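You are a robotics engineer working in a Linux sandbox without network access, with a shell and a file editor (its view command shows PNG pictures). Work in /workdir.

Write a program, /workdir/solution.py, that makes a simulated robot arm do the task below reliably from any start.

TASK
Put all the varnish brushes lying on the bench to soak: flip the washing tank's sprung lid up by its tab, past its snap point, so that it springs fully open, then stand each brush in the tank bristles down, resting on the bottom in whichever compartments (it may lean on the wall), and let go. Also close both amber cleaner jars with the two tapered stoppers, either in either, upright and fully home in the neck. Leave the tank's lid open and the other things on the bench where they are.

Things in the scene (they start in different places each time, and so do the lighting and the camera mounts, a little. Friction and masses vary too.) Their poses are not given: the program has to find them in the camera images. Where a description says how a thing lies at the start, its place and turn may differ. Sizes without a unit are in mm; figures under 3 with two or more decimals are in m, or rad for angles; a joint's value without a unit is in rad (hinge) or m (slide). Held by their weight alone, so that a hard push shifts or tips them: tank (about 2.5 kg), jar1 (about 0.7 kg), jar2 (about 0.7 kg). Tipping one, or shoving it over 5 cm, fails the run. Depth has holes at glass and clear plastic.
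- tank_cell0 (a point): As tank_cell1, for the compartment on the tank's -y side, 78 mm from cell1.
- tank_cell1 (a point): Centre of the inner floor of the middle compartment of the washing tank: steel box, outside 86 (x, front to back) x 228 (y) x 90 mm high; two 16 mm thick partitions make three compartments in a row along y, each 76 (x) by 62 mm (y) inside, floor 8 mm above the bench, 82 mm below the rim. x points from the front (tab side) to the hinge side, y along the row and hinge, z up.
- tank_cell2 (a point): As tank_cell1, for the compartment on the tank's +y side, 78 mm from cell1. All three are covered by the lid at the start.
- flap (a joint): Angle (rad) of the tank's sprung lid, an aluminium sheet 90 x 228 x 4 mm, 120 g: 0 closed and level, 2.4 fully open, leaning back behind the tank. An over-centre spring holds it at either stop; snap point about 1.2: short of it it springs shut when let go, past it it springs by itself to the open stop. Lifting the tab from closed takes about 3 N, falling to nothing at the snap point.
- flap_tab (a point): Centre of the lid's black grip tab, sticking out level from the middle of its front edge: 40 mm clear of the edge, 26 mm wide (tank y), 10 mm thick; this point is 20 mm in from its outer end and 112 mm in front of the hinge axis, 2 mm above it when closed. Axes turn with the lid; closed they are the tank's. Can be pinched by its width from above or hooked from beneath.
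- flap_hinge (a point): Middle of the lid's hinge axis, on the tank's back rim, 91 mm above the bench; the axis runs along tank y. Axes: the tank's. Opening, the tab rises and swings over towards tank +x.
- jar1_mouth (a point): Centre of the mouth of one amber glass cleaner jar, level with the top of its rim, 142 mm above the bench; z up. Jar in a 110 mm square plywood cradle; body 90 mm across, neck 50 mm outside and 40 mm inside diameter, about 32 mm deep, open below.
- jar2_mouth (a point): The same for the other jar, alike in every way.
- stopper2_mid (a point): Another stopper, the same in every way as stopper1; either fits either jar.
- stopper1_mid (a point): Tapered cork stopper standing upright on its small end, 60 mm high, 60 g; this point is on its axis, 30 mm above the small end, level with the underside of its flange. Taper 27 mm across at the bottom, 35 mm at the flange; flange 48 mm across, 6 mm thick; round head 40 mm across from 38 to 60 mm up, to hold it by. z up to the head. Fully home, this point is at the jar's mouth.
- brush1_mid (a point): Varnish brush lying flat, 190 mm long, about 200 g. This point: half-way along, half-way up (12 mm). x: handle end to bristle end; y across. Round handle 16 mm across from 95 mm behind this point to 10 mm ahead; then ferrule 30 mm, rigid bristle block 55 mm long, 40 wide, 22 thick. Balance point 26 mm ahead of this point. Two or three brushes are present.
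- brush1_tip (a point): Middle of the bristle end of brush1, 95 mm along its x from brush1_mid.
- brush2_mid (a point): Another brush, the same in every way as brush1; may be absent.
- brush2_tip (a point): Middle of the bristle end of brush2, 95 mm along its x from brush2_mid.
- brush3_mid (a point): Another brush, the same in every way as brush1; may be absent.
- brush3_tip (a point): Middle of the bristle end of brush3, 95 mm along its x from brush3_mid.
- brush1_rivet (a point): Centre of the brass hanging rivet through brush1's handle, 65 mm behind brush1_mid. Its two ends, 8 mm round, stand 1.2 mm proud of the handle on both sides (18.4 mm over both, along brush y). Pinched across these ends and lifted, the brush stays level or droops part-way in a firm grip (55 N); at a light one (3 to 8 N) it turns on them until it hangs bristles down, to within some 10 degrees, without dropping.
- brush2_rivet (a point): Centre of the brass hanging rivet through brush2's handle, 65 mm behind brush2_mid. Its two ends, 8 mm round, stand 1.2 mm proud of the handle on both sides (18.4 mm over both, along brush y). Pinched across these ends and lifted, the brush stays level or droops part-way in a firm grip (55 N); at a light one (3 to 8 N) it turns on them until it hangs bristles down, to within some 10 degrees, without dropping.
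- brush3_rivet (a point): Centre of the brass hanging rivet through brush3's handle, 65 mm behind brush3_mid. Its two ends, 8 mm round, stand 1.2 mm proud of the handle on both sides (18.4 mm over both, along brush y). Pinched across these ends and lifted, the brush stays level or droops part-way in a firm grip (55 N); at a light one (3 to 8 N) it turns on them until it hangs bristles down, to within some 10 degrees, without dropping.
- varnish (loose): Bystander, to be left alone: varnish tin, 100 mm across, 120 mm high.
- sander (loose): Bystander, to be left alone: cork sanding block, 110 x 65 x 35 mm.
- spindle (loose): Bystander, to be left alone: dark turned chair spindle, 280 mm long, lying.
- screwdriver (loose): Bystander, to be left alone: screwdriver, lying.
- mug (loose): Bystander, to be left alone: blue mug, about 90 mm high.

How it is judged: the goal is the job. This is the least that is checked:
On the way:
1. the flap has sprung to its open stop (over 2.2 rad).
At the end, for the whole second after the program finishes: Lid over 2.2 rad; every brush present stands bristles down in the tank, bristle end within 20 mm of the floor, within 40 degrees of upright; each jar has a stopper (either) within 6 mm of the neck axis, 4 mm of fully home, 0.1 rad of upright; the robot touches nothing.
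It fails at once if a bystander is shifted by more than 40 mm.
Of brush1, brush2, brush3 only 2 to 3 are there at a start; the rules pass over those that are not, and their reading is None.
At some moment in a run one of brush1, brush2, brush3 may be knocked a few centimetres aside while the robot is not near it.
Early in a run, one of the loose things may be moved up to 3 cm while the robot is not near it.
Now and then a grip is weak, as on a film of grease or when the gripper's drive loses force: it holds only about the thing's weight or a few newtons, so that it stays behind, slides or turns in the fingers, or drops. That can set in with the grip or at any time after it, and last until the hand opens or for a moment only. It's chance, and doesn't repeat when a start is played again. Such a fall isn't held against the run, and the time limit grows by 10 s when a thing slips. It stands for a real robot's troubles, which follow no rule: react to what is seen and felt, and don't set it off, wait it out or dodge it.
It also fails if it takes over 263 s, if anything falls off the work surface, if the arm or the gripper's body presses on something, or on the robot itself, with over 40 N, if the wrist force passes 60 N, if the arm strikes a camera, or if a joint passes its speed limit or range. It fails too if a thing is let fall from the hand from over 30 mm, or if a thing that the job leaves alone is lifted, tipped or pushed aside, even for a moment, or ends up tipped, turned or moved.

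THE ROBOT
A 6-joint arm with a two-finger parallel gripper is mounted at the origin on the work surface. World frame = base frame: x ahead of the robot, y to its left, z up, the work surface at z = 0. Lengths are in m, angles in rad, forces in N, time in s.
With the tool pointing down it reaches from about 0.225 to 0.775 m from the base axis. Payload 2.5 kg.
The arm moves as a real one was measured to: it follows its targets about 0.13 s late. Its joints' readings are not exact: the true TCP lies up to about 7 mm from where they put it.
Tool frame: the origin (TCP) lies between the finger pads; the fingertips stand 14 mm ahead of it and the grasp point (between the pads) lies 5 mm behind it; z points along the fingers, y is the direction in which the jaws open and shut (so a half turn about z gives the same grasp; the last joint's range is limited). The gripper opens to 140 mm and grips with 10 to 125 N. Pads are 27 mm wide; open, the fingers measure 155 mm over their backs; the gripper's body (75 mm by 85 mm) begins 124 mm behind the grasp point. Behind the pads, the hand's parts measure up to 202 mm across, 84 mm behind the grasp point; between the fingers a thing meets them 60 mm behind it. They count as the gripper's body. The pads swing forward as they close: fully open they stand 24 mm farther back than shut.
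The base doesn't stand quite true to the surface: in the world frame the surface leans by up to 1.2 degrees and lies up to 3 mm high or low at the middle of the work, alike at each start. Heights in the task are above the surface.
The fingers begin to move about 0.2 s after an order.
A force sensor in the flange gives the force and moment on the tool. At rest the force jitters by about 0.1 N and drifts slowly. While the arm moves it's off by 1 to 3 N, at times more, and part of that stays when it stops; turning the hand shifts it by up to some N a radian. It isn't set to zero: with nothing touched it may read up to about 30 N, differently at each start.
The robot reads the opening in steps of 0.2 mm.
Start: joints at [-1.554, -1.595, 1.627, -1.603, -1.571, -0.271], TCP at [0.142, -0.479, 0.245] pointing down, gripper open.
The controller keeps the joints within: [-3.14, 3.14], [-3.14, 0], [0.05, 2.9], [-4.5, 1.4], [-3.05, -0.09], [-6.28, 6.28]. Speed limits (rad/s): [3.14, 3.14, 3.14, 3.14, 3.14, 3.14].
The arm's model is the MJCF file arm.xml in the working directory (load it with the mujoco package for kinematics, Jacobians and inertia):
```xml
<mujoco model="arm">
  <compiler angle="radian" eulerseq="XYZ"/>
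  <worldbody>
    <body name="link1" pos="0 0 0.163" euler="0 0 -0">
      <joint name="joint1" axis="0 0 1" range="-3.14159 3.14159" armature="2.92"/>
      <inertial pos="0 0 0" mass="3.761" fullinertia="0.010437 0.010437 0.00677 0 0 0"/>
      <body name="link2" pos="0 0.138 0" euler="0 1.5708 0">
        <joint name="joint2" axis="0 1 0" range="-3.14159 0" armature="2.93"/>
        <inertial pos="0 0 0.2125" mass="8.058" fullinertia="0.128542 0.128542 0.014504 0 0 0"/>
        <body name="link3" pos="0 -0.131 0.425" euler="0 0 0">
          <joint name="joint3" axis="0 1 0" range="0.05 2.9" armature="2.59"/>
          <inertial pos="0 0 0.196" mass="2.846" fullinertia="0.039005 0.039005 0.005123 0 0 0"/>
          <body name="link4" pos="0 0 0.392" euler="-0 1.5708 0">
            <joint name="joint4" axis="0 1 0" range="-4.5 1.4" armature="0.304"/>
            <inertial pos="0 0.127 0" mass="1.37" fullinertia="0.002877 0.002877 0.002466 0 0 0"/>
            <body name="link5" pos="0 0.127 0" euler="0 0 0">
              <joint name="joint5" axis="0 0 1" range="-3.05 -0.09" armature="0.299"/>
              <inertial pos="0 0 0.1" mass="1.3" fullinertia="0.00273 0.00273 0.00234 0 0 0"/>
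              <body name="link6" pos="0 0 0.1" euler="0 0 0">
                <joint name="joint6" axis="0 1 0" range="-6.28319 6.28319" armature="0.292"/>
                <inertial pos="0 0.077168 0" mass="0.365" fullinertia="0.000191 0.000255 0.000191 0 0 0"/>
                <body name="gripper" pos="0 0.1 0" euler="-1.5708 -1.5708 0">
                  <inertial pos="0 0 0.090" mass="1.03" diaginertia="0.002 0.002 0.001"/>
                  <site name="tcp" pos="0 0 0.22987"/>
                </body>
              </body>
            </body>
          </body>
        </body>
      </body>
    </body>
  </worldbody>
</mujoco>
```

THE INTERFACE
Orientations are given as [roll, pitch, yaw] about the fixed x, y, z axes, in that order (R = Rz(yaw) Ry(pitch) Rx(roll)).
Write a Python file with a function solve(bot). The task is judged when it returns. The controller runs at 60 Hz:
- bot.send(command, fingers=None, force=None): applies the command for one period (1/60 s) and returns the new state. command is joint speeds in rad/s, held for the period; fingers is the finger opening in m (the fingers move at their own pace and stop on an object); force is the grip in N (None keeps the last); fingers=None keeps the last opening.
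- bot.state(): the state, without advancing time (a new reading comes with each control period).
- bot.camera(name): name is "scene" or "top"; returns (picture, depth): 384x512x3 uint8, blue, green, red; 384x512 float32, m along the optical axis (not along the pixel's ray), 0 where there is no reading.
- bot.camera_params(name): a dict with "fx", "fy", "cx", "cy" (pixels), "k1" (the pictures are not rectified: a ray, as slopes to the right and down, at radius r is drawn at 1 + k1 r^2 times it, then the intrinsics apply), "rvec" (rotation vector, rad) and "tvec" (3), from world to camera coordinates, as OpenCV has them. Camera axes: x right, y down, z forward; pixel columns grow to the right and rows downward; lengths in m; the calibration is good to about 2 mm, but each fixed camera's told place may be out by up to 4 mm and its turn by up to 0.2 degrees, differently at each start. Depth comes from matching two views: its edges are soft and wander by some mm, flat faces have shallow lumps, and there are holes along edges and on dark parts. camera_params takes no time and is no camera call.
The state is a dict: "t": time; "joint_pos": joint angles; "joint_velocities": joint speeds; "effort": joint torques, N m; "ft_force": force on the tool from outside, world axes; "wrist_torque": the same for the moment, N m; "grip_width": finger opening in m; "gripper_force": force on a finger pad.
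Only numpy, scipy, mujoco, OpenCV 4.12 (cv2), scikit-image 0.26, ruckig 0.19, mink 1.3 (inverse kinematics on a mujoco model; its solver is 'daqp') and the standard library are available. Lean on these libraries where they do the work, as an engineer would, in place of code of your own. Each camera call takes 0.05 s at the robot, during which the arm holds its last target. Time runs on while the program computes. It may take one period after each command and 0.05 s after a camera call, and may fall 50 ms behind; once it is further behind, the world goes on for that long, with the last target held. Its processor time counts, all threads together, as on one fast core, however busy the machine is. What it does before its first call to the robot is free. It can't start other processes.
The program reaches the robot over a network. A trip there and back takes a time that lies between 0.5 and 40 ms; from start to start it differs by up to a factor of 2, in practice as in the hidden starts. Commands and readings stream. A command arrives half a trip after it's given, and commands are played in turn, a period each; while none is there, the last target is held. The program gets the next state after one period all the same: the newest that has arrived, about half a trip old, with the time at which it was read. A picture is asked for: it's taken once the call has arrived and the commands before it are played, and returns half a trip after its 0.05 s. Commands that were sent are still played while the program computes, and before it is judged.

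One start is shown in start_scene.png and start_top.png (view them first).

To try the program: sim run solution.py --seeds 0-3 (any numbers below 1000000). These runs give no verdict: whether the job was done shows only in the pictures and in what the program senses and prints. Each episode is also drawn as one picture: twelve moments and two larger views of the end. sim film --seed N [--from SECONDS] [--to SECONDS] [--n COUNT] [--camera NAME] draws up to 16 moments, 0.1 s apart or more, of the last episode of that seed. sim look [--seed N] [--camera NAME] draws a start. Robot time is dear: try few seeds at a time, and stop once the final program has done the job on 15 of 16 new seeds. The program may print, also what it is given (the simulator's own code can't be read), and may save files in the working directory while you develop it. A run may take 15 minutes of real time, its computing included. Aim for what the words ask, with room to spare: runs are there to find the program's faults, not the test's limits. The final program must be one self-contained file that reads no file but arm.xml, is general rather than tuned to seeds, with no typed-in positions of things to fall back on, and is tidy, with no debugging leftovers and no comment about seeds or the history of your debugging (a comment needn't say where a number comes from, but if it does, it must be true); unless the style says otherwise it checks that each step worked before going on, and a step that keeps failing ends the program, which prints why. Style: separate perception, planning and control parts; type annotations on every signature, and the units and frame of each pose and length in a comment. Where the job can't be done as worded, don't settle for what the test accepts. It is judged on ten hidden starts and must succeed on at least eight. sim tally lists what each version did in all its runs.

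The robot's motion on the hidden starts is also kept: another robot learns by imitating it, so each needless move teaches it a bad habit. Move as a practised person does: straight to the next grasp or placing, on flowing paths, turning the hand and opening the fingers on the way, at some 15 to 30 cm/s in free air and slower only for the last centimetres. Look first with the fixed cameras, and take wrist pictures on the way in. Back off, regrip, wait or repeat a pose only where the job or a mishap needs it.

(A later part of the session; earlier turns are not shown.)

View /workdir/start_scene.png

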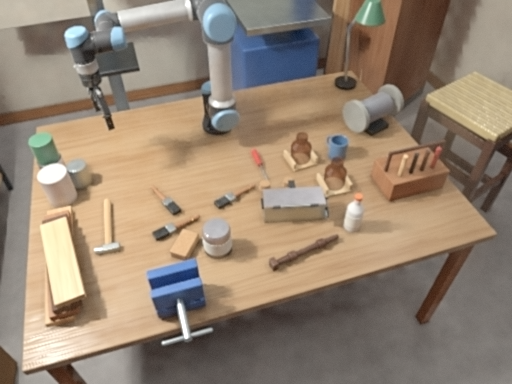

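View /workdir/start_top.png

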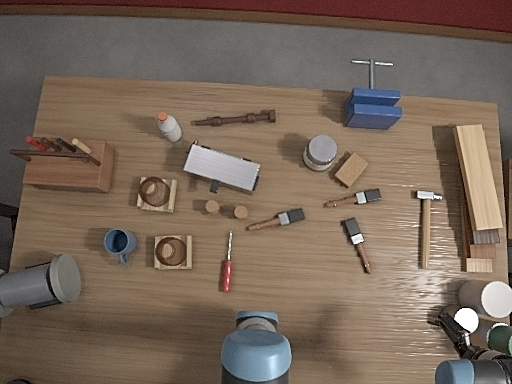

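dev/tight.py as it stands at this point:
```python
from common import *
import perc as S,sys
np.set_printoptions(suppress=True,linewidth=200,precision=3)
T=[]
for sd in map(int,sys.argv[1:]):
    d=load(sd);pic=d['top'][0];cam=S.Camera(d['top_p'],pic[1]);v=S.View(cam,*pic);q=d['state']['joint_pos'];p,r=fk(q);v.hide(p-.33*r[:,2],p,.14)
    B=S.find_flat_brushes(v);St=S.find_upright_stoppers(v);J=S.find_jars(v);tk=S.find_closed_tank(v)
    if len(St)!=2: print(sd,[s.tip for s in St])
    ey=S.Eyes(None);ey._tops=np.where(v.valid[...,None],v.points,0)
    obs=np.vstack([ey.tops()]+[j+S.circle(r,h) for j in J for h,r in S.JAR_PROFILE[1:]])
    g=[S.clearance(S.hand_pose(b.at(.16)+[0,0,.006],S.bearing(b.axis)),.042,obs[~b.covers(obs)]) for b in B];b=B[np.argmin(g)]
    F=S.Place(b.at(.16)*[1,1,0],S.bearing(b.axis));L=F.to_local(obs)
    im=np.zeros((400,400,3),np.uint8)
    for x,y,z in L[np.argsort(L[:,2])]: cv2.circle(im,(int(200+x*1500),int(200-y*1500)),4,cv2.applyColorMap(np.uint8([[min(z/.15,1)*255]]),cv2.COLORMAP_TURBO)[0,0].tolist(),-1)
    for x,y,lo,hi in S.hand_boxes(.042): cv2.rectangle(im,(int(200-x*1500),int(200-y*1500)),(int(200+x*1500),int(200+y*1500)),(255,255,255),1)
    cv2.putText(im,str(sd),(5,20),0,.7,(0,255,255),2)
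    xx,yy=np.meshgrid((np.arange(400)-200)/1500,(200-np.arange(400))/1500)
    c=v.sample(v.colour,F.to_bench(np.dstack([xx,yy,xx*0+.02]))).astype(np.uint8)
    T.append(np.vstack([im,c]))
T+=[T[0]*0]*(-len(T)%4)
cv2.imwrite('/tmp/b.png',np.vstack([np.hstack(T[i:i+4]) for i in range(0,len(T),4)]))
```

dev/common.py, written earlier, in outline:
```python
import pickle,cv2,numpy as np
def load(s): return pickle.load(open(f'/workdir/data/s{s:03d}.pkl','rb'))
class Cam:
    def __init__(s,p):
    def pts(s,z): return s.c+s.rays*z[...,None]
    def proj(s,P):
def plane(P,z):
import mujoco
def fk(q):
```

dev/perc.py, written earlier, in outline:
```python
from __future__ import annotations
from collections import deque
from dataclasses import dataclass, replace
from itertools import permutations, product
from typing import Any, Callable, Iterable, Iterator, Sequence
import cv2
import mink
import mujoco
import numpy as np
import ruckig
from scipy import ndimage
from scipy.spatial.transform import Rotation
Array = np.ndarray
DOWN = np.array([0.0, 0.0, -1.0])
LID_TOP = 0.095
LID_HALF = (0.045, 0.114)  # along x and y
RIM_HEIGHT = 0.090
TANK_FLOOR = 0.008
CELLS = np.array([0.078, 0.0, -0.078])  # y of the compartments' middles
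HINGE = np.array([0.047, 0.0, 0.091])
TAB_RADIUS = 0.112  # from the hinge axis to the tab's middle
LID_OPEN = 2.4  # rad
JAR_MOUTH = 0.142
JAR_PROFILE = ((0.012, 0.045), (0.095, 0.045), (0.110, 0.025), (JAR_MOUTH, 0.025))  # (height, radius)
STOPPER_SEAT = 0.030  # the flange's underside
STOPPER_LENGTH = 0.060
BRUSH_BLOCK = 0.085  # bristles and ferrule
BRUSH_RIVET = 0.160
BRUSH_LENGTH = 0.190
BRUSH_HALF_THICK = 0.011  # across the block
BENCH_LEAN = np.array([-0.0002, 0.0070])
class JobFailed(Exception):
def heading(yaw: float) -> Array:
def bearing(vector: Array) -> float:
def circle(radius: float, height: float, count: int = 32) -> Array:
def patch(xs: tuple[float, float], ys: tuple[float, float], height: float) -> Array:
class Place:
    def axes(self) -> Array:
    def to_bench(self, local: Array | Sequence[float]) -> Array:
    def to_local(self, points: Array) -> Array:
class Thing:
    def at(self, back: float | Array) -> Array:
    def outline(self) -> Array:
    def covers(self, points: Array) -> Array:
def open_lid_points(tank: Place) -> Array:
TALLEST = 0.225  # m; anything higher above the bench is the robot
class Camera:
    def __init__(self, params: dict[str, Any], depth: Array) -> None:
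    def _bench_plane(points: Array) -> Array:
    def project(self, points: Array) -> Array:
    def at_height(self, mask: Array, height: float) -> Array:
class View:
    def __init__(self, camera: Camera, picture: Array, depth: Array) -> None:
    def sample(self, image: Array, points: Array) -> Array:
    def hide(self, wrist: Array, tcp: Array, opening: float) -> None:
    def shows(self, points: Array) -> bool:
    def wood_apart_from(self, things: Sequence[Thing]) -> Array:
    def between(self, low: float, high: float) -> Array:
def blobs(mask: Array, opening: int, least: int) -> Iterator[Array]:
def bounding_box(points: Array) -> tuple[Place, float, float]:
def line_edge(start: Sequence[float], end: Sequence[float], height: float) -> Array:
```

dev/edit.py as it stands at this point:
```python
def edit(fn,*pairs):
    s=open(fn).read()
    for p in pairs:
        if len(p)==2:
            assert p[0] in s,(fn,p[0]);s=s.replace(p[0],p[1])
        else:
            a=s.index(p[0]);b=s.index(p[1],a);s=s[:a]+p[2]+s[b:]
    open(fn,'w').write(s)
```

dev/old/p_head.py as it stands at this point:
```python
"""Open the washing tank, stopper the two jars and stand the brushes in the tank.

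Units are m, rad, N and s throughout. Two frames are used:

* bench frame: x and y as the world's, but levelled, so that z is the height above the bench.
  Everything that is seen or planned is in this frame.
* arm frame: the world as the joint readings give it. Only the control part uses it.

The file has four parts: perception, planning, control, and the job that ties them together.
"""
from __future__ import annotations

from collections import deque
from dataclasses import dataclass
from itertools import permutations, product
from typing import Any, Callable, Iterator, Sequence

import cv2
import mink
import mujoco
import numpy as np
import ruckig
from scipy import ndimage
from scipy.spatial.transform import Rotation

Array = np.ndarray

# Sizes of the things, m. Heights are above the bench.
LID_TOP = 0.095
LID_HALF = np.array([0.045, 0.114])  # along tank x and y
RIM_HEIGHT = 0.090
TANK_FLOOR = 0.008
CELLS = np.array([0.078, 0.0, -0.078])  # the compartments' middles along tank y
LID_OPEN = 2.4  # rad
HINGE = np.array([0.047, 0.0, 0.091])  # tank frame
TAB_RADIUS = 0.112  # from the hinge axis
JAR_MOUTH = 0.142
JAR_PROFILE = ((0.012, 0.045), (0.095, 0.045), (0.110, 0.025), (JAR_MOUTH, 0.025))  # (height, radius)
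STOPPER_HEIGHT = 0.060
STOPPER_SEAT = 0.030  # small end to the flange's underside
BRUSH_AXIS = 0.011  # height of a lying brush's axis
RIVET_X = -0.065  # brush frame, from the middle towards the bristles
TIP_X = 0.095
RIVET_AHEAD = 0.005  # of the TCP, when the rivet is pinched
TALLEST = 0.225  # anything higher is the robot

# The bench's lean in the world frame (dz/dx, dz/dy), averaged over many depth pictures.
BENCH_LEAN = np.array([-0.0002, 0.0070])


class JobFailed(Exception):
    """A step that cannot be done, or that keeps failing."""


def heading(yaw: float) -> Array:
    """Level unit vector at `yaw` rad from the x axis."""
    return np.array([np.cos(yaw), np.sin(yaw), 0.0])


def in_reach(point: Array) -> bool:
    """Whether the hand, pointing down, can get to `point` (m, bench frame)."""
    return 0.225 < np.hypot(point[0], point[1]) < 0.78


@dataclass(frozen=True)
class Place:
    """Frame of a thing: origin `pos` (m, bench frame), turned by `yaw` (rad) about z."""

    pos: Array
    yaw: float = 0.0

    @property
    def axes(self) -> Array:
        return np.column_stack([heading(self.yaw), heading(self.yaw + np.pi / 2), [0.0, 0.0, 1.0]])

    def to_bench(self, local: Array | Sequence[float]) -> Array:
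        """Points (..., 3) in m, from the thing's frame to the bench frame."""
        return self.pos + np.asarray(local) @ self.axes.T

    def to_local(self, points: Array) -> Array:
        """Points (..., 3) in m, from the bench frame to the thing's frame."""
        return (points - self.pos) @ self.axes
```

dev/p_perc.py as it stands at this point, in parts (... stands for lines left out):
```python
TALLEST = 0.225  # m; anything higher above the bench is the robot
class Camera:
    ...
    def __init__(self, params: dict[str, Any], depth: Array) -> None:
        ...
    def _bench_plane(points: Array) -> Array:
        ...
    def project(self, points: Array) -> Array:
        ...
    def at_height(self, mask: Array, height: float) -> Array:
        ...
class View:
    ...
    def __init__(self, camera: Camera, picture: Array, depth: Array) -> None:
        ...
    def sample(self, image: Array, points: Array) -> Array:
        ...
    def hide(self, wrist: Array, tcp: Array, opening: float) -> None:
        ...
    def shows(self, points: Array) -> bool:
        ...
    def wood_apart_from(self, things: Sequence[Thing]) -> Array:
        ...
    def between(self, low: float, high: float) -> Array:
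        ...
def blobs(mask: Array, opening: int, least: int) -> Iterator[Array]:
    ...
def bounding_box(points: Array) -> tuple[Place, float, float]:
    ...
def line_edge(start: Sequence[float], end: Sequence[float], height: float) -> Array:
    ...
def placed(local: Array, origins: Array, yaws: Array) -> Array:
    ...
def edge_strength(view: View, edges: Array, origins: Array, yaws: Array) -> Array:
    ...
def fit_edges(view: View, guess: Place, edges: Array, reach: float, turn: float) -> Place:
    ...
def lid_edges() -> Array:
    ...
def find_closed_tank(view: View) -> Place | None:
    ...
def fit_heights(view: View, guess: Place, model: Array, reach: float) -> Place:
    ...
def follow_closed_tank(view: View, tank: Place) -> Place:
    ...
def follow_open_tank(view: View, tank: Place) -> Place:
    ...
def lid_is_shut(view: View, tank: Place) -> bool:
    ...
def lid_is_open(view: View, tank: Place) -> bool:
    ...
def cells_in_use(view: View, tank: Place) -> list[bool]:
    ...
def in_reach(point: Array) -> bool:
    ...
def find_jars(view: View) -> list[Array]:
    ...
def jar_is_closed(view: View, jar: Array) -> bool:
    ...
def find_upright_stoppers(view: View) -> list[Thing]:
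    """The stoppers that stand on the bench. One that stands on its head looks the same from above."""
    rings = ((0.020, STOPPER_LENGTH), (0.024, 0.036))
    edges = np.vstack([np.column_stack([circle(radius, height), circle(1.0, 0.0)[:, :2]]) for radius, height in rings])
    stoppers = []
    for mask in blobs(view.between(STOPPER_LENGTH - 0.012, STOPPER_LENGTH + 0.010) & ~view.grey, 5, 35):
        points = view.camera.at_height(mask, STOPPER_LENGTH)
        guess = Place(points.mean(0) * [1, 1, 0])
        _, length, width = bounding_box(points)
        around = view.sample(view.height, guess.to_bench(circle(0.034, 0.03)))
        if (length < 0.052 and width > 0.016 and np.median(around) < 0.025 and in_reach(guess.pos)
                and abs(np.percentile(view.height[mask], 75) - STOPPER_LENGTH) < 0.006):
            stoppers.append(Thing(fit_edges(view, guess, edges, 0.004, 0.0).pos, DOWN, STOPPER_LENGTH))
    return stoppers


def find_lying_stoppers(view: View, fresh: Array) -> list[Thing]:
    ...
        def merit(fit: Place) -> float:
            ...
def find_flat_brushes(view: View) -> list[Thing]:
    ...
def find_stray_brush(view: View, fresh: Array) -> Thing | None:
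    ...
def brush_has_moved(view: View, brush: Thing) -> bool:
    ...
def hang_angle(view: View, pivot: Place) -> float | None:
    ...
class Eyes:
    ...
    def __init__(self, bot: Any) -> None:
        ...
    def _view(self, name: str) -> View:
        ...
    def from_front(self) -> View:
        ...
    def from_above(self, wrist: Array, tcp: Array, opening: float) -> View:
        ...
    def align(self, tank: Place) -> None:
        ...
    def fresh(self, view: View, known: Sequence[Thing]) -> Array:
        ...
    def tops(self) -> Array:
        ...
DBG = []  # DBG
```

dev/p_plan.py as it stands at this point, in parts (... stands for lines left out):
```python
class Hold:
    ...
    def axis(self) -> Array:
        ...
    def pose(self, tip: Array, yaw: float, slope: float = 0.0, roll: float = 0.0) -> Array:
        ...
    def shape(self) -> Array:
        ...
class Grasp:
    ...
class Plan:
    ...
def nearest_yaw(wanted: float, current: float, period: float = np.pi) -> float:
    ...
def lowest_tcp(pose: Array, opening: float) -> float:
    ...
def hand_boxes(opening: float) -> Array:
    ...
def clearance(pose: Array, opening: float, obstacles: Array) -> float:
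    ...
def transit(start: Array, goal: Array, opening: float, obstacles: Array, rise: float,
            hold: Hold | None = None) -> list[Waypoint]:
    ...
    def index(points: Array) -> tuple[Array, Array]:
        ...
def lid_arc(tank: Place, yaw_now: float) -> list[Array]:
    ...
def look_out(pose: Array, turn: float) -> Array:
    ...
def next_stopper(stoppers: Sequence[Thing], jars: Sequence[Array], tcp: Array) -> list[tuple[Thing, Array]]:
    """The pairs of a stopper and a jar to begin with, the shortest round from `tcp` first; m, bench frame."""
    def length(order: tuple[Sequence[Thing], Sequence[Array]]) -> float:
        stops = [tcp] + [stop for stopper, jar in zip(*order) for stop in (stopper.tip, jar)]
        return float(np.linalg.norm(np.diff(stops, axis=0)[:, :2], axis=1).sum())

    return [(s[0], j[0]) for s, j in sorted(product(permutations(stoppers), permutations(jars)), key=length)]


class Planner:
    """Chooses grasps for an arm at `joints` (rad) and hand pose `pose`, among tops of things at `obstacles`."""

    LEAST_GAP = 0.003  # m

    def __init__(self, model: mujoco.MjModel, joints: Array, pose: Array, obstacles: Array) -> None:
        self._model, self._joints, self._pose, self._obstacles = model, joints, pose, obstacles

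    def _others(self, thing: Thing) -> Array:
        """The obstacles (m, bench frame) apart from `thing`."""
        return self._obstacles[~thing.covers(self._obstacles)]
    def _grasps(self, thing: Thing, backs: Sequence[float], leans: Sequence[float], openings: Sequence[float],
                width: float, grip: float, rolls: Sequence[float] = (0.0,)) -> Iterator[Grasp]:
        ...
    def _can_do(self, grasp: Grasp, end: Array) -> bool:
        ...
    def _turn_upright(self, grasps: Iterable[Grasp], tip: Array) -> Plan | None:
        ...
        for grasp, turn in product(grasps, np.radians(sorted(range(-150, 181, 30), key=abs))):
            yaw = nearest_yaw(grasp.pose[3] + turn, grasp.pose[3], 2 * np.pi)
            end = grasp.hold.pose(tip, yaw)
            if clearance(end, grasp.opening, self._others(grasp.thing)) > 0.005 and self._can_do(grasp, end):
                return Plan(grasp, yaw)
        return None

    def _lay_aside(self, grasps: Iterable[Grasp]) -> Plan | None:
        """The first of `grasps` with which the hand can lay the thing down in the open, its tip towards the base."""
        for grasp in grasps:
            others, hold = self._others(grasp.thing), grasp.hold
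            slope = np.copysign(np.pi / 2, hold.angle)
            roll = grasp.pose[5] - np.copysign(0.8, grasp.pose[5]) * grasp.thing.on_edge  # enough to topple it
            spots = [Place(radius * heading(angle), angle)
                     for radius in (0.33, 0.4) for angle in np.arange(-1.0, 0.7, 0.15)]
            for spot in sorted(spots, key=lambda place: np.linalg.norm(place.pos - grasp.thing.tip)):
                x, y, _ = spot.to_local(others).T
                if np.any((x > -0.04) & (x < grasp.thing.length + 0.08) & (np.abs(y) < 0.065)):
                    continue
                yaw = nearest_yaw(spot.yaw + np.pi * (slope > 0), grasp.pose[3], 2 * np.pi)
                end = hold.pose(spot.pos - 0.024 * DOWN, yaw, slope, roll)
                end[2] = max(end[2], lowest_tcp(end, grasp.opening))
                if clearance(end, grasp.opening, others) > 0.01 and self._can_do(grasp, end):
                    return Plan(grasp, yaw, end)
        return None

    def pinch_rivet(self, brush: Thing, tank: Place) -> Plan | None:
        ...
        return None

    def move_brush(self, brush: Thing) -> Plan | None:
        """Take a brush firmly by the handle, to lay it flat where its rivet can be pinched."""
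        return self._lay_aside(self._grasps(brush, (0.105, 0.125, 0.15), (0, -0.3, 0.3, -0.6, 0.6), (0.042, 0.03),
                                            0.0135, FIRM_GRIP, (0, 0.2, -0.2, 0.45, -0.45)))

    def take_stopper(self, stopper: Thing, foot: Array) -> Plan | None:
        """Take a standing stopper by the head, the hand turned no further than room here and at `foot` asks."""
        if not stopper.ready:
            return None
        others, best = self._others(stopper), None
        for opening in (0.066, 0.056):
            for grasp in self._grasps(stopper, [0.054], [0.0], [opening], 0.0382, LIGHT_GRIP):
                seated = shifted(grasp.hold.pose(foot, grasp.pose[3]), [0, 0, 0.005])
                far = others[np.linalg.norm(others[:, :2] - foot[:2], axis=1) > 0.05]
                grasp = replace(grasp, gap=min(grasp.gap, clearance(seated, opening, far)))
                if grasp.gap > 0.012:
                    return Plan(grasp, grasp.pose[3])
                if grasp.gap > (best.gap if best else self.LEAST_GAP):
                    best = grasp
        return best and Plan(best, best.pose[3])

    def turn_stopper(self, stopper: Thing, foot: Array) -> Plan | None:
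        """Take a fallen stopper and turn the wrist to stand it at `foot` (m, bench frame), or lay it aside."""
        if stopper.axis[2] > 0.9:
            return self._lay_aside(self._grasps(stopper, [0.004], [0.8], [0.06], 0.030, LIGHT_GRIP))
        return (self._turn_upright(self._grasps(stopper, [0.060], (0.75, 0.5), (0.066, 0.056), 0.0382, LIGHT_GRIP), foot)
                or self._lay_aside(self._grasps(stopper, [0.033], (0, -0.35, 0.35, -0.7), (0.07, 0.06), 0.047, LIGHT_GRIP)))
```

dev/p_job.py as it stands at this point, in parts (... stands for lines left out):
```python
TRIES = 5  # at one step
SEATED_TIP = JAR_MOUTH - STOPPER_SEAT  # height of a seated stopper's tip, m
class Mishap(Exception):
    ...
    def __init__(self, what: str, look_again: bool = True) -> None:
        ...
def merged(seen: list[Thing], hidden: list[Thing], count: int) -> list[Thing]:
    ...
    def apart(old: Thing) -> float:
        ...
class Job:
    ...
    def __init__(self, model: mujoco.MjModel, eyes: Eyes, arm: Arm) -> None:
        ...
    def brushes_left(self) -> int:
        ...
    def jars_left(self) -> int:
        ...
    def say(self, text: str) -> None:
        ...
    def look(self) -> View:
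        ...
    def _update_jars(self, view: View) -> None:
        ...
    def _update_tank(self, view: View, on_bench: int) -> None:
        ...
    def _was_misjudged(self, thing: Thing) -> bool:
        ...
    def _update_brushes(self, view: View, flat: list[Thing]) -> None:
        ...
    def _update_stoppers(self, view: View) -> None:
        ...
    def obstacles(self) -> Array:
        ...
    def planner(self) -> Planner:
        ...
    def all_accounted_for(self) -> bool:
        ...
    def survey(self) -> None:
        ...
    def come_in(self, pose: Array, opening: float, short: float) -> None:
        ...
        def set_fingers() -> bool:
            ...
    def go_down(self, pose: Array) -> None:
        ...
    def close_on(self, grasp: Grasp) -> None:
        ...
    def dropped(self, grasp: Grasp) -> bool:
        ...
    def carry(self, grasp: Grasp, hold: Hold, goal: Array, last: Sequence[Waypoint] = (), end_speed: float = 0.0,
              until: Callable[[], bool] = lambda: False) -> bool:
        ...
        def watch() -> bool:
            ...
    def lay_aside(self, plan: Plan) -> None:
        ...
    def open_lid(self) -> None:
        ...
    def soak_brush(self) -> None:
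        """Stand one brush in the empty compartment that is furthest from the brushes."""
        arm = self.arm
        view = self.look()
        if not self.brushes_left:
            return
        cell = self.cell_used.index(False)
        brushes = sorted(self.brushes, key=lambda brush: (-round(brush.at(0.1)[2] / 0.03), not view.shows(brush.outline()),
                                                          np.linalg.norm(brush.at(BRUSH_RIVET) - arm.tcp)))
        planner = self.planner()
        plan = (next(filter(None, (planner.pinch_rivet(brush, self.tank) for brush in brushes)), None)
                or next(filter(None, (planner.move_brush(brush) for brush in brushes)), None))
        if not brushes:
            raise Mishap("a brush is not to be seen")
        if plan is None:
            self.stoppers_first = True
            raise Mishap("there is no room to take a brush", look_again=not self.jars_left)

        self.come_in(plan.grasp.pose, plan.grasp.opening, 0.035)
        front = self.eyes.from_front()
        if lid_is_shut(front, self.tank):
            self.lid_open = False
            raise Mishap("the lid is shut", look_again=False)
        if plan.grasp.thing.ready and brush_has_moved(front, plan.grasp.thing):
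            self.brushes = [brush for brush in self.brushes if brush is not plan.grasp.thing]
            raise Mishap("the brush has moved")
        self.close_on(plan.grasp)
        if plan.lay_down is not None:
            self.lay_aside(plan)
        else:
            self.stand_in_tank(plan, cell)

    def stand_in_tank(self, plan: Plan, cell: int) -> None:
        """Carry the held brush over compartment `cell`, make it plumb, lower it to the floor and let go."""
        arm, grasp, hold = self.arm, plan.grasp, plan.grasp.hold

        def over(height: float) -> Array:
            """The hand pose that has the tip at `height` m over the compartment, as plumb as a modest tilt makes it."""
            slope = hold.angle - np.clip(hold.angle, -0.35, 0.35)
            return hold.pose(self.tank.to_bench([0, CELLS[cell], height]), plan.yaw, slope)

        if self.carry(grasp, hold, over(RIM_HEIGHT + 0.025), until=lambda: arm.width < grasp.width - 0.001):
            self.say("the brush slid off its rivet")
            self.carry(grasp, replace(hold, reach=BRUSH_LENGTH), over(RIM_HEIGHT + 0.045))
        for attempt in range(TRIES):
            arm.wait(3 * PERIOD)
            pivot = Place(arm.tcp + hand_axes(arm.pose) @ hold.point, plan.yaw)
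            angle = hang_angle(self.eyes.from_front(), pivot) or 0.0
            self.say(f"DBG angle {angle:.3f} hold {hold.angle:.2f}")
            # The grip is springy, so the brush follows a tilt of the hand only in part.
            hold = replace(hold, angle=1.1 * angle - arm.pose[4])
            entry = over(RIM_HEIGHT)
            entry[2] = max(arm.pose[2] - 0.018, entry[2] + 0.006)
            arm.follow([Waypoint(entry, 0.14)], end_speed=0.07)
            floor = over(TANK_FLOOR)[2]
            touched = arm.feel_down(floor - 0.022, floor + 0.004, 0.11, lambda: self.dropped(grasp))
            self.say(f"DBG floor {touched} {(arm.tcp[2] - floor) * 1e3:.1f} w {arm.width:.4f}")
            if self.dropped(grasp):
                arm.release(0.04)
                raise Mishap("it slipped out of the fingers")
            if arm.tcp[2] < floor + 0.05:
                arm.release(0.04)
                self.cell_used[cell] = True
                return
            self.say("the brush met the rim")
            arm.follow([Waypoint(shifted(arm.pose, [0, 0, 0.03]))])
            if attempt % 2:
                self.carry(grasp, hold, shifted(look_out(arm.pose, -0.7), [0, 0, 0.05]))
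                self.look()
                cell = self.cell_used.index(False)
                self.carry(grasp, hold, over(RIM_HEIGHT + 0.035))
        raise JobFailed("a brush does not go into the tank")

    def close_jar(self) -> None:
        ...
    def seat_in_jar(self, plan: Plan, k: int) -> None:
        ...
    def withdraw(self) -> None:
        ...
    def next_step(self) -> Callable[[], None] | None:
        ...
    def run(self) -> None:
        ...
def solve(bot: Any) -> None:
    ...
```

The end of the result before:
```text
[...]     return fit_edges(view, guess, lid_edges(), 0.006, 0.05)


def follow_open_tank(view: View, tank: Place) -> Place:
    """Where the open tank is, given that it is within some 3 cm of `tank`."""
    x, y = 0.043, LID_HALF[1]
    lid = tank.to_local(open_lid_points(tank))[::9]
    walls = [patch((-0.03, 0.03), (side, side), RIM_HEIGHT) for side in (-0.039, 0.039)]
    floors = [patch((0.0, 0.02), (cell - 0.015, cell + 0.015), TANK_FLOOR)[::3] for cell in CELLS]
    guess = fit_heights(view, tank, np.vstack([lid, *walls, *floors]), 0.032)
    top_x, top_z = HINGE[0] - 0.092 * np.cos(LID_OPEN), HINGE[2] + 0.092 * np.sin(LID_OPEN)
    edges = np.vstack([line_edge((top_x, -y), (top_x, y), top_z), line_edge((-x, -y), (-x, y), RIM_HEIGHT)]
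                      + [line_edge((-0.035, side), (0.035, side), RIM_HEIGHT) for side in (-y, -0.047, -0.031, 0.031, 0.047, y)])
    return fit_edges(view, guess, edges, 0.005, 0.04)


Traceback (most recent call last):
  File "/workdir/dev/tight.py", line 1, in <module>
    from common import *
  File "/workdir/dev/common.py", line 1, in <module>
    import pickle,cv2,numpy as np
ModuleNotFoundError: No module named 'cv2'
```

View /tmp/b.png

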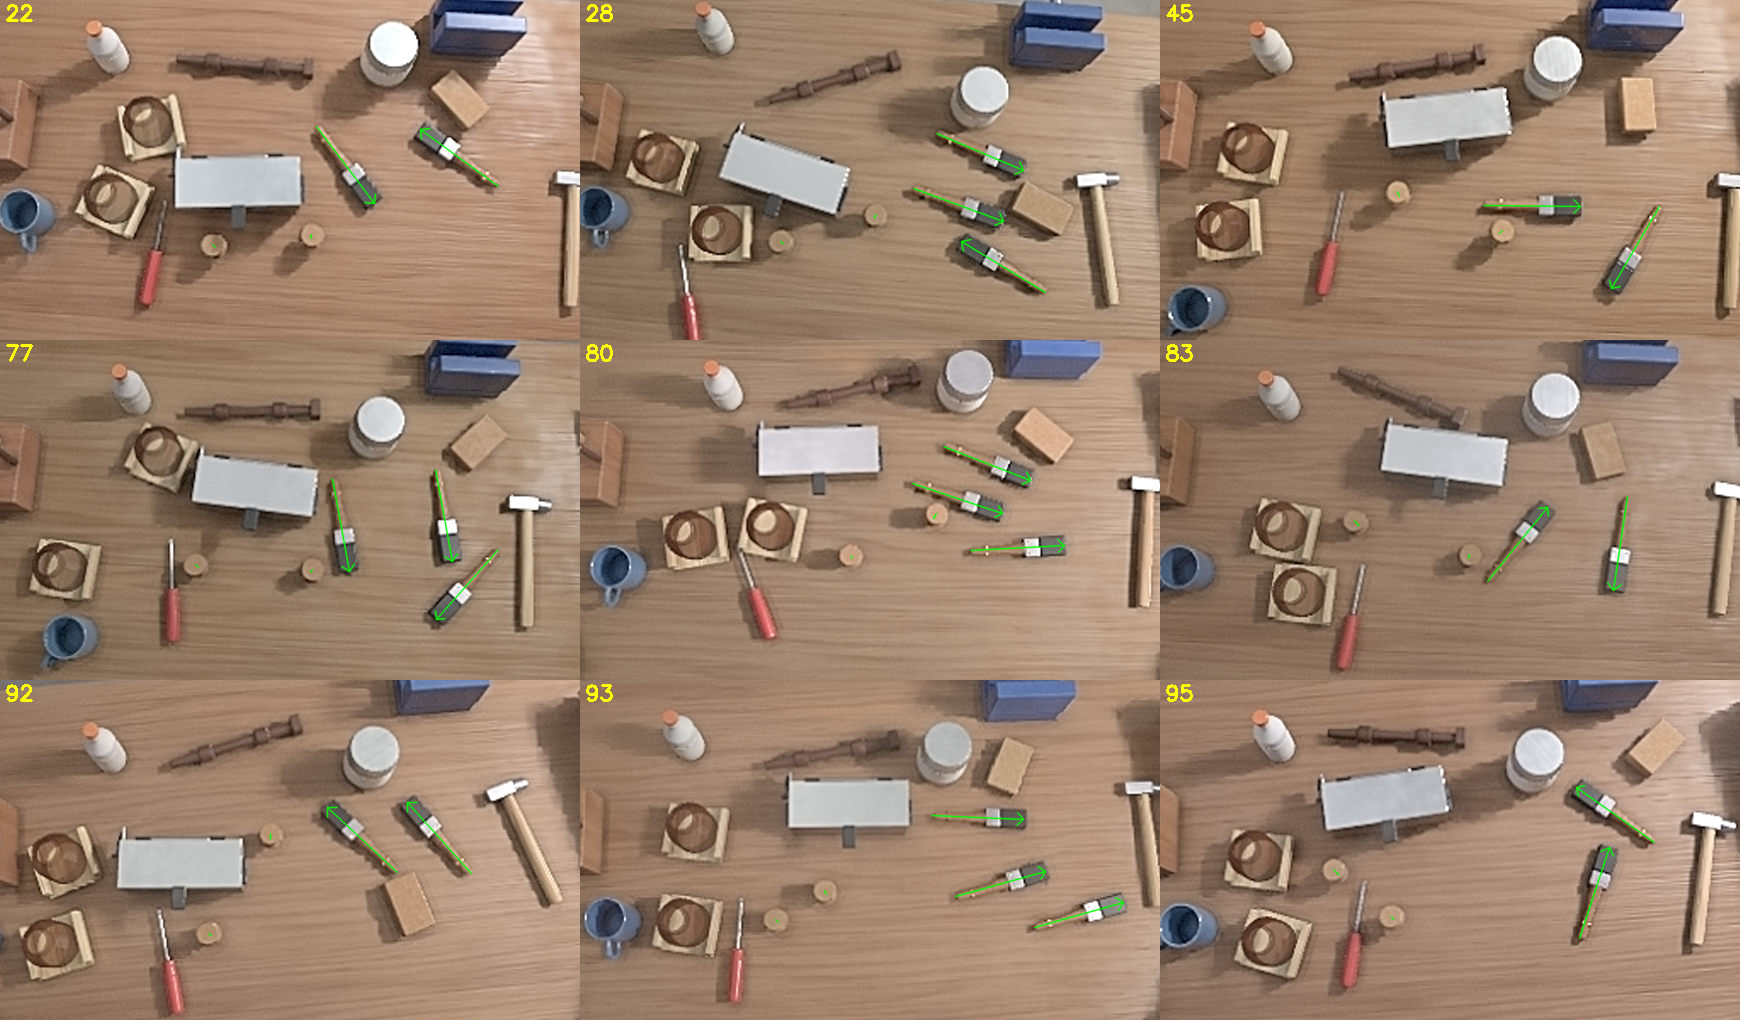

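```bash
cd /workdir && python dev/tight.py 28 45 80 83 77 22 93 95
```

View /tmp/b.png

```text
95 [array([0.522, 0.209, 0.   ]), array([0.428, 0.106, 0.   ]), array([ 0.292, -0.666,  0.   ])]
```

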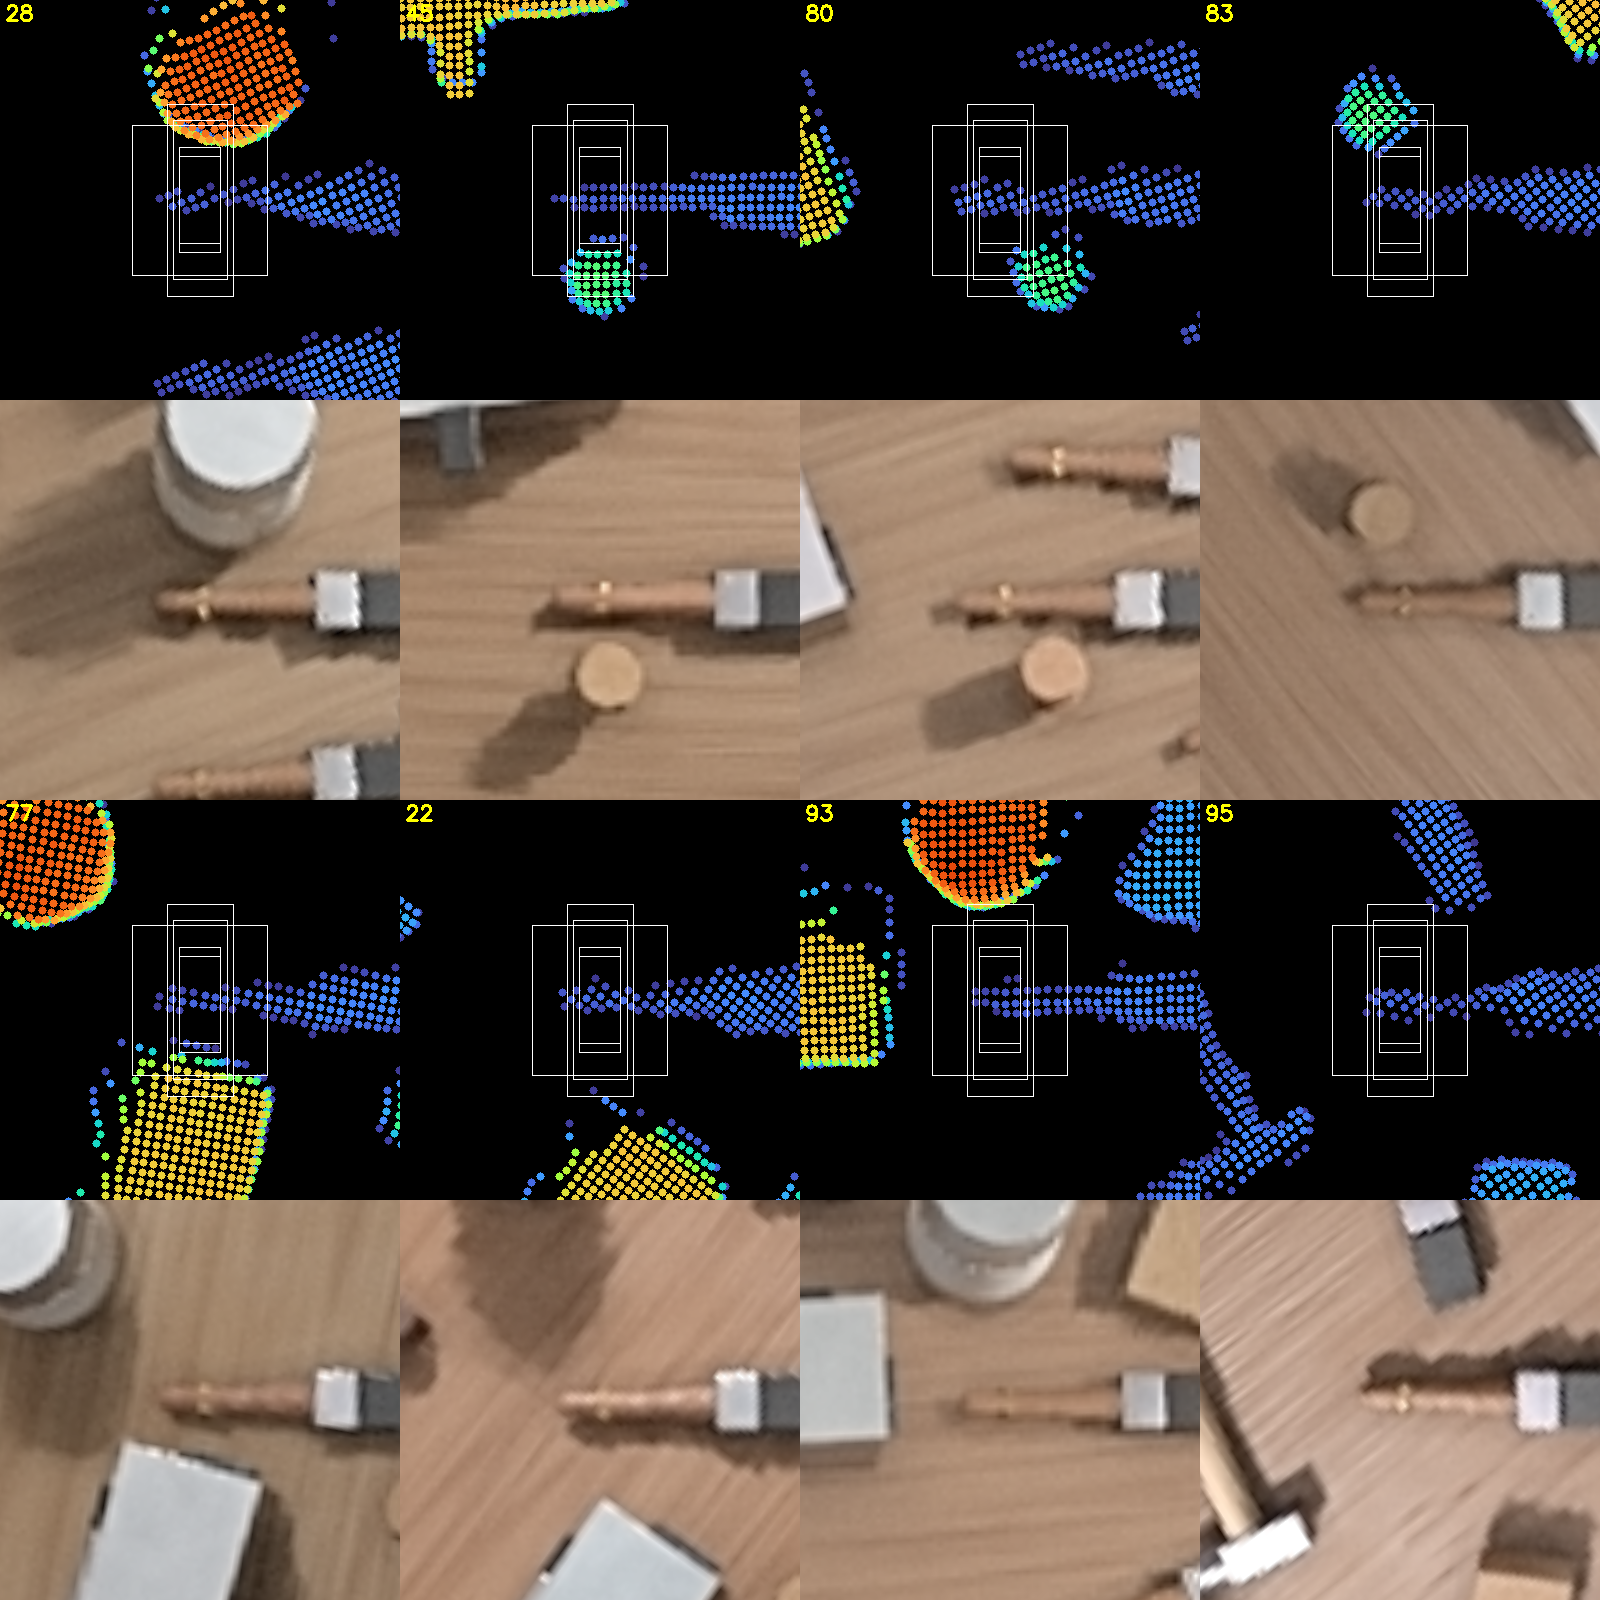

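```bash
cd /workdir && cat > dev/t28.py <<'E'
from common import *
import perc as S,sys,mujoco,time
np.set_printoptions(suppress=True,linewidth=200,precision=3)
model=mujoco.MjModel.from_xml_path('arm.xml');R=[]
for sd in range(100):
    d=load(sd);pic=d['top'][0];cam=S.Camera(d['top_p'],pic[1]);v=S.View(cam,*pic);q=d['state']['joint_pos'];p,r=fk(q);v.hide(p-.33*r[:,2],p,.14)
    St=S.find_upright_stoppers(v)
    for mask in S.blobs(v.between(.048,.07)&~v.grey,5,35):
        P=cam.at_height(mask,.06);_,l,w=S.bounding_box(P);c=P.mean(0)*[1,1,0]
        if any(np.linalg.norm(s.tip-c)<.01 for s in St):
            ar=v.sample(v.height,c+S.circle(.034,.03));R.append((sd,*c[:2],l,w,np.median(ar),np.percentile(v.height[mask],75),v.warmth[mask].mean()/v.bench_warmth,v.light[mask].mean()))
    if sd in(28,77,45):
        B=S.find_flat_brushes(v);J=S.find_jars(v);tk=S.find_closed_tank(v)
        ey=S.Eyes(None);ey._tops=np.where(v.valid[...,None],v.points,0)
        obs=np.vstack([ey.tops()]+[j+S.circle(r,h) for j in J for h,r in S.JAR_PROFILE[1:]]+[S.open_lid_points(tk)])
        P=S.Planner(model,q,S.hand_pose(p,-1.28),obs)
        for b in B:
            t=time.time();pl=P.move_brush(b);print(sd,b.tip,pl and (pl.grasp.pose,pl.grasp.gap,pl.lay_down),time.time()-t,len(list(P._grasps(b,(0.105, 0.125, 0.15), (0, -0.3, 0.3, -0.6, 0.6), (0.042, 0.03),0.0135, 40, (0, 0.2, -0.2, 0.45, -0.45)))))
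R=np.array(R);f=R[:,2]<-.6;print(R[f]);print(R[~f].min(0),R[~f].max(0),sep='\n')
E
python dev/t28.py
```

```text
28 [ 0.606 -0.3    0.011] None 0.05391359329223633 3
28 [ 0.5   -0.264  0.011] None 0.1313936710357666 36
28 [ 0.453 -0.182  0.011] None 0.14396905899047852 36
45 [ 0.5   -0.253  0.011] (array([ 0.498, -0.148,  0.017, -1.548,  0.   ,  0.   ]), 0.0196833582294511, array([ 0.431, -0.264,  0.03 , -3.692,  0.   ,  0.   ])) 0.058096885681152344 14
45 [ 0.344 -0.311  0.011] (array([ 0.433, -0.366,  0.017, -0.55 ,  0.   ,  0.   ]), 0.05, array([ 0.386, -0.325,  0.03 , -0.7  ,  0.   ,  0.   ])) 0.04571652412414551 36
77 [ 0.478 -0.322  0.011] None 0.13274526596069336 36
77 [ 0.451 -0.118  0.011] (array([ 0.554, -0.096,  0.016,  0.207,  0.   ,  0.   ]), 0.007486298056258912, array([ 0.401, -0.169,  0.03 , -0.4  ,  0.   ,  0.   ])) 0.05937504768371582 15
77 [ 0.365 -0.289  0.011] None 0.11238217353820801 36
[[95.     0.291 -0.672  0.022  0.017  0.017  0.065  0.534  0.933]]
[ 0.     0.365 -0.14   0.029  0.023 -0.001  0.055  0.844  0.817]
[99.     0.603  0.255  0.045  0.039  0.004  0.064  1.172  1.379]
```

```bash
cd /workdir && cat > /tmp/e.py <<'E'
import sys;sys.path.insert(0,'dev')
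from edit import edit
edit('dev/p_head.py',("from scipy.spatial.transform","from scipy.spatial import KDTree\nfrom scipy.spatial.transform"),("import permutations, product","import islice, permutations, product"))
edit('dev/p_perc.py',("""        if (length < 0.052 and width > 0.016 and np.median(around) < 0.025 and in_reach(guess.pos)
                and abs(""","""        if (0.024 < length < 0.052 and width > 0.016 and np.median(around) < 0.025 and in_reach(guess.pos)
                and view.warmth[mask].mean() > 0.65 * view.bench_warmth
                and abs("""))
edit('dev/p_plan.py',
("    LEAST_GAP = 0.003  # m\n","    LEAST_GAP = 0.003  # m\n    ROOMY_GAP = 0.008  # m\n"),
("    def _lay_aside(","    def take_stopper(",'''    def _free_spots(self, thing: Thing, spots: Sequence[Thing]) -> list[Thing]:
        """Those of `spots`, places that `thing` might lie in, that have open bench round them; the nearest first."""
        spines = np.array([spot.at(np.linspace(0, max(thing.length, 0.1), 6))[:, :2] for spot in spots])
        gaps = KDTree(self._others(thing)[:, :2]).query(spines, distance_upper_bound=0.07)[0].min(1)
        ends = np.array([0.0, thing.length])
        return sorted((spot for spot, gap in zip(spots, gaps) if gap > 0.06),
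                      key=lambda spot: np.linalg.norm(spot.at(ends) - thing.at(ends)))

    def _lay_aside(self, grasps: Iterable[Grasp], spots: Sequence[Thing]) -> Plan | None:
        """The first of `grasps` with which the hand can lay the thing down as one of `spots` lies."""
        for grasp in islice(grasps, 6):
            others, hold = self._others(grasp.thing), grasp.hold
            slope = np.copysign(np.pi / 2, hold.angle)
            roll = grasp.pose[5] - np.copysign(0.8, grasp.pose[5]) * grasp.thing.on_edge  # enough to topple it
            for spot in spots[:8]:
                yaw = nearest_yaw(bearing(spot.axis) + np.pi * (slope < 0), grasp.pose[3], 2 * np.pi)
                end = hold.pose(spot.tip, yaw, slope, roll)
                end[2] = max(end[2], lowest_tcp(end, grasp.opening))
                if clearance(end, grasp.opening, others) > 0.01 and self._can_do(grasp, end):
                    return Plan(grasp, yaw, end)
        return None

    def _roomiest(self, grasps: Iterable[Grasp]) -> Grasp | None:
        """The first of `grasps` that has plenty of room, or else the one that has most."""
        tight = []
        for grasp in grasps:
            if grasp.gap > self.ROOMY_GAP:
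                return grasp
            tight.append(grasp)
        return max(tight, key=lambda grasp: grasp.gap, default=None)

    def pinch_rivet(self, brush: Thing, tank: Place) -> Plan | None:
        """Let a flat brush swing down about its rivet; the hand is narrowed or tilted only where room is short."""
        leans = (0, 0.25, -0.25, 0.5, -0.5) if brush.ready else ()
        grasp = self._roomiest(self._grasps(brush, [BRUSH_RIVET], leans, (0.042, 0.032), 0.0175, LIGHT_GRIP))
        if grasp is None:
            return None
        # Friction on the rivet leaves the bristles trailing a little.
        hold = replace(grasp.hold, angle=np.copysign(0.11, grasp.hold.angle), radius=0.035)
        return Plan(replace(grasp, hold=hold, hangs=True), nearest_yaw(tank.yaw, grasp.pose[3]))

    def move_brush(self, brush: Thing) -> Plan | None:
        """Take a brush firmly by the handle, to lay it flat where its rivet can be pinched."""
        axes = [heading(bearing(brush.axis) + turn) for turn in (0, 0.5, -0.5, 1.0, -1.0, 1.5, -1.5)]
        spots = [Thing(radius * heading(angle) + 0.095 * axis - 0.024 * DOWN, axis, BRUSH_LENGTH) for axis in axes
                 for radius in np.arange(0.34, 0.63, 0.04) for angle in np.arange(-0.9, 0.7, 0.08)]
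        spots = self._free_spots(brush, spots)

        def grasps() -> Iterator[Grasp]:
            return self._grasps(brush, (0.105, 0.125, 0.15), (0, -0.3, 0.3, -0.6, 0.6), (0.042, 0.03),
                                0.0135, FIRM_GRIP, (0, 0.2, -0.2, 0.45, -0.45))

        return (self._lay_aside((grasp for grasp in grasps() if grasp.gap > self.ROOMY_GAP), spots)
                or self._lay_aside(grasps(), spots))

'''),
("        if stopper.axis[2] > 0.9:\n","\n\n\n" if 0 else "LIGHT_GRIP)))",'''        spots = self._free_spots(stopper, [Thing(radius * heading(angle) - 0.024 * DOWN, -heading(angle), STOPPER_LENGTH)
                                           for radius in (0.33, 0.37, 0.41) for angle in np.arange(-1.0, 0.7, 0.1)])
        if stopper.axis[2] > 0.9:
            return self._lay_aside(self._grasps(stopper, [0.004], [0.8], [0.06], 0.030, LIGHT_GRIP), spots)
        by_head = self._grasps(stopper, [0.060], (0.75, 0.5), (0.066, 0.056), 0.0382, LIGHT_GRIP)
        by_flange = self._grasps(stopper, [0.033], (0, -0.35, 0.35, -0.7), (0.07, 0.06), 0.047, LIGHT_GRIP)
        return self._turn_upright(by_head, foot) or self._lay_aside(by_flange, spots)@@'''),("@@LIGHT_GRIP)))",""))
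edit('dev/p_job.py',("        planner = self.planner()\n        plan = (next","        self.come_in(plan.grasp.pose, plan.grasp.opening, 0.035)",'''        if not brushes:
            raise Mishap("a brush is not to be seen")
        plan = self.plan_brush(brushes)
        if plan is None:
            if not self.jars_left:
                raise Mishap("there is no room to take a brush")
            self.stoppers_first = True
            return

'''),
("    def stand_in_tank(",'''    def plan_brush(self, brushes: Sequence[Thing]) -> Plan | None:
        """A plan for one of `brushes`, the first if it has room; None if there is none until the stoppers are gone."""
        planner, tight = self.planner(), []
        for plan in filter(None, (planner.pinch_rivet(brush, self.tank) for brush in brushes)):
            if plan.grasp.gap > planner.ROOMY_GAP:
                return plan
            tight.append(plan)
        if any(np.linalg.norm(stopper.tip - brush.at(0.14)) < 0.085 for stopper, brush in product(self.stoppers, brushes)):
            return None
        best = max(tight, key=lambda plan: plan.grasp.gap, default=None)
        if best and best.grasp.gap > 0.005:
            return best
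        return next(filter(None, map(planner.move_brush, brushes)), best)

    def stand_in_tank('''))
E
python /tmp/e.py; tail -15 dev/p_plan.py;cat dev/p_head.py dev/p_perc.py dev/p_path.py dev/p_plan.py dev/p_ctrl.py dev/p_job.py > dev/perc.py; python dev/t28.py; python dev/nom.py
```

```text
                if grasp.gap > 0.012:
                    return Plan(grasp, grasp.pose[3])
                if grasp.gap > (best.gap if best else self.LEAST_GAP):
                    best = grasp
        return best and Plan(best, best.pose[3])

    def turn_stopper(self, stopper: Thing, foot: Array) -> Plan | None:
        """Take a fallen stopper and turn the wrist to stand it at `foot` (m, bench frame), or lay it aside."""
        spots = self._free_spots(stopper, [Thing(radius * heading(angle) - 0.024 * DOWN, -heading(angle), STOPPER_LENGTH)
                                           for radius in (0.33, 0.37, 0.41) for angle in np.arange(-1.0, 0.7, 0.1)])
        if stopper.axis[2] > 0.9:
            return self._lay_aside(self._grasps(stopper, [0.004], [0.8], [0.06], 0.030, LIGHT_GRIP), spots)
        by_head = self._grasps(stopper, [0.060], (0.75, 0.5), (0.066, 0.056), 0.0382, LIGHT_GRIP)
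        by_flange = self._grasps(stopper, [0.033], (0, -0.35, 0.35, -0.7), (0.07, 0.06), 0.047, LIGHT_GRIP)
        return self._turn_upright(by_head, foot) or self._lay_aside(by_flange, spots)
28 [ 0.606 -0.3    0.011] (array([ 0.64 , -0.2  ,  0.022, -1.905, -0.6  ,  0.   ]), 0.010290672681297162, array([ 0.362, -0.117,  0.035, -1.905, -0.6  ,  0.   ])) 0.10267853736877441 3
28 [ 0.5   -0.264  0.011] (array([ 0.527, -0.162,  0.017, -1.839,  0.   ,  0.   ]), 0.03644784265486328, array([ 0.626, -0.059,  0.03 , -2.839,  0.   ,  0.   ])) 0.07676196098327637 36
28 [ 0.453 -0.182  0.011] (array([ 0.406, -0.276,  0.017, -2.036,  0.   ,  0.   ]), 0.05, array([ 0.38 , -0.261,  0.03 , -2.036,  0.   ,  0.   ])) 0.06772470474243164 36
45 [ 0.5   -0.253  0.011] (array([ 0.498, -0.148,  0.017, -1.548,  0.   ,  0.   ]), 0.0196833582294511, array([ 0.514, -0.171,  0.03 , -2.048,  0.   ,  0.   ])) 0.06612777709960938 14
45 [ 0.344 -0.311  0.011] (array([ 0.433, -0.366,  0.017, -0.55 ,  0.   ,  0.   ]), 0.05, array([ 0.407, -0.369,  0.03 , -0.55 ,  0.   ,  0.   ])) 0.058858394622802734 36
77 [ 0.478 -0.322  0.011] (array([ 0.582, -0.305,  0.017,  0.168,  0.   ,  0.   ]), 0.05, array([ 0.539, -0.24 ,  0.03 , -0.332,  0.   ,  0.   ])) 0.07882356643676758 36
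77 [ 0.451 -0.118  0.011] (array([ 0.554, -0.096,  0.02 ,  0.207,  0.3  ,  0.   ]), 0.011616370159175602, array([ 0.532, -0.137,  0.033,  0.207,  0.3  ,  0.   ])) 0.08562755584716797 15
77 [ 0.365 -0.289  0.011] (array([ 0.443, -0.359,  0.017, -0.728,  0.   ,  0.   ]), 0.015989231163652133, array([ 0.347, -0.317,  0.03 , -0.728,  0.   ,  0.   ])) 0.06936836242675781 36
[]
[ 0.     0.365 -0.14   0.029  0.023 -0.001  0.055  0.844  0.817]
[99.     0.603  0.255  0.045  0.039  0.004  0.064  1.172  1.379]
22 [('brush', array([ 0.508, -0.164]), (0.014, np.float64(-0.25), 0.042), False)]
28 [('brush', array([ 0.606, -0.3  ]), None, True)]
45 [('brush', array([ 0.5  , -0.253]), None, True)]
57 [('brush', array([ 0.498, -0.186]), (0.008, np.float64(0.0), 0.032), False)]
77 [('brush', array([ 0.451, -0.118]), (0.003, np.float64(0.5), 0.032), False)]
80 [('brush', array([ 0.54 , -0.249]), (0.01, np.float64(0.25), 0.032), False)]
83 [('brush', array([ 0.567, -0.193]), (0.007, np.float64(-0.5), 0.032), False)]
92 [('brush', array([ 0.644, -0.1  ]), (0.006, np.float64(-0.25), 0.032), False)]
93 [('brush', array([ 0.614, -0.334]), (0.01, np.float64(-0.25), 0.042), False)]
[ 0  0 58 42] [0.    0.    0.003 0.006 0.007 0.008 0.008 0.008 0.009 0.009 0.01  0.01  0.01  0.011 0.011]
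[ 0.   72.46 30.32  1.38  0.59  9.34] [99.   93.12 41.94  2.49  0.87 16.8 ]
[]
```

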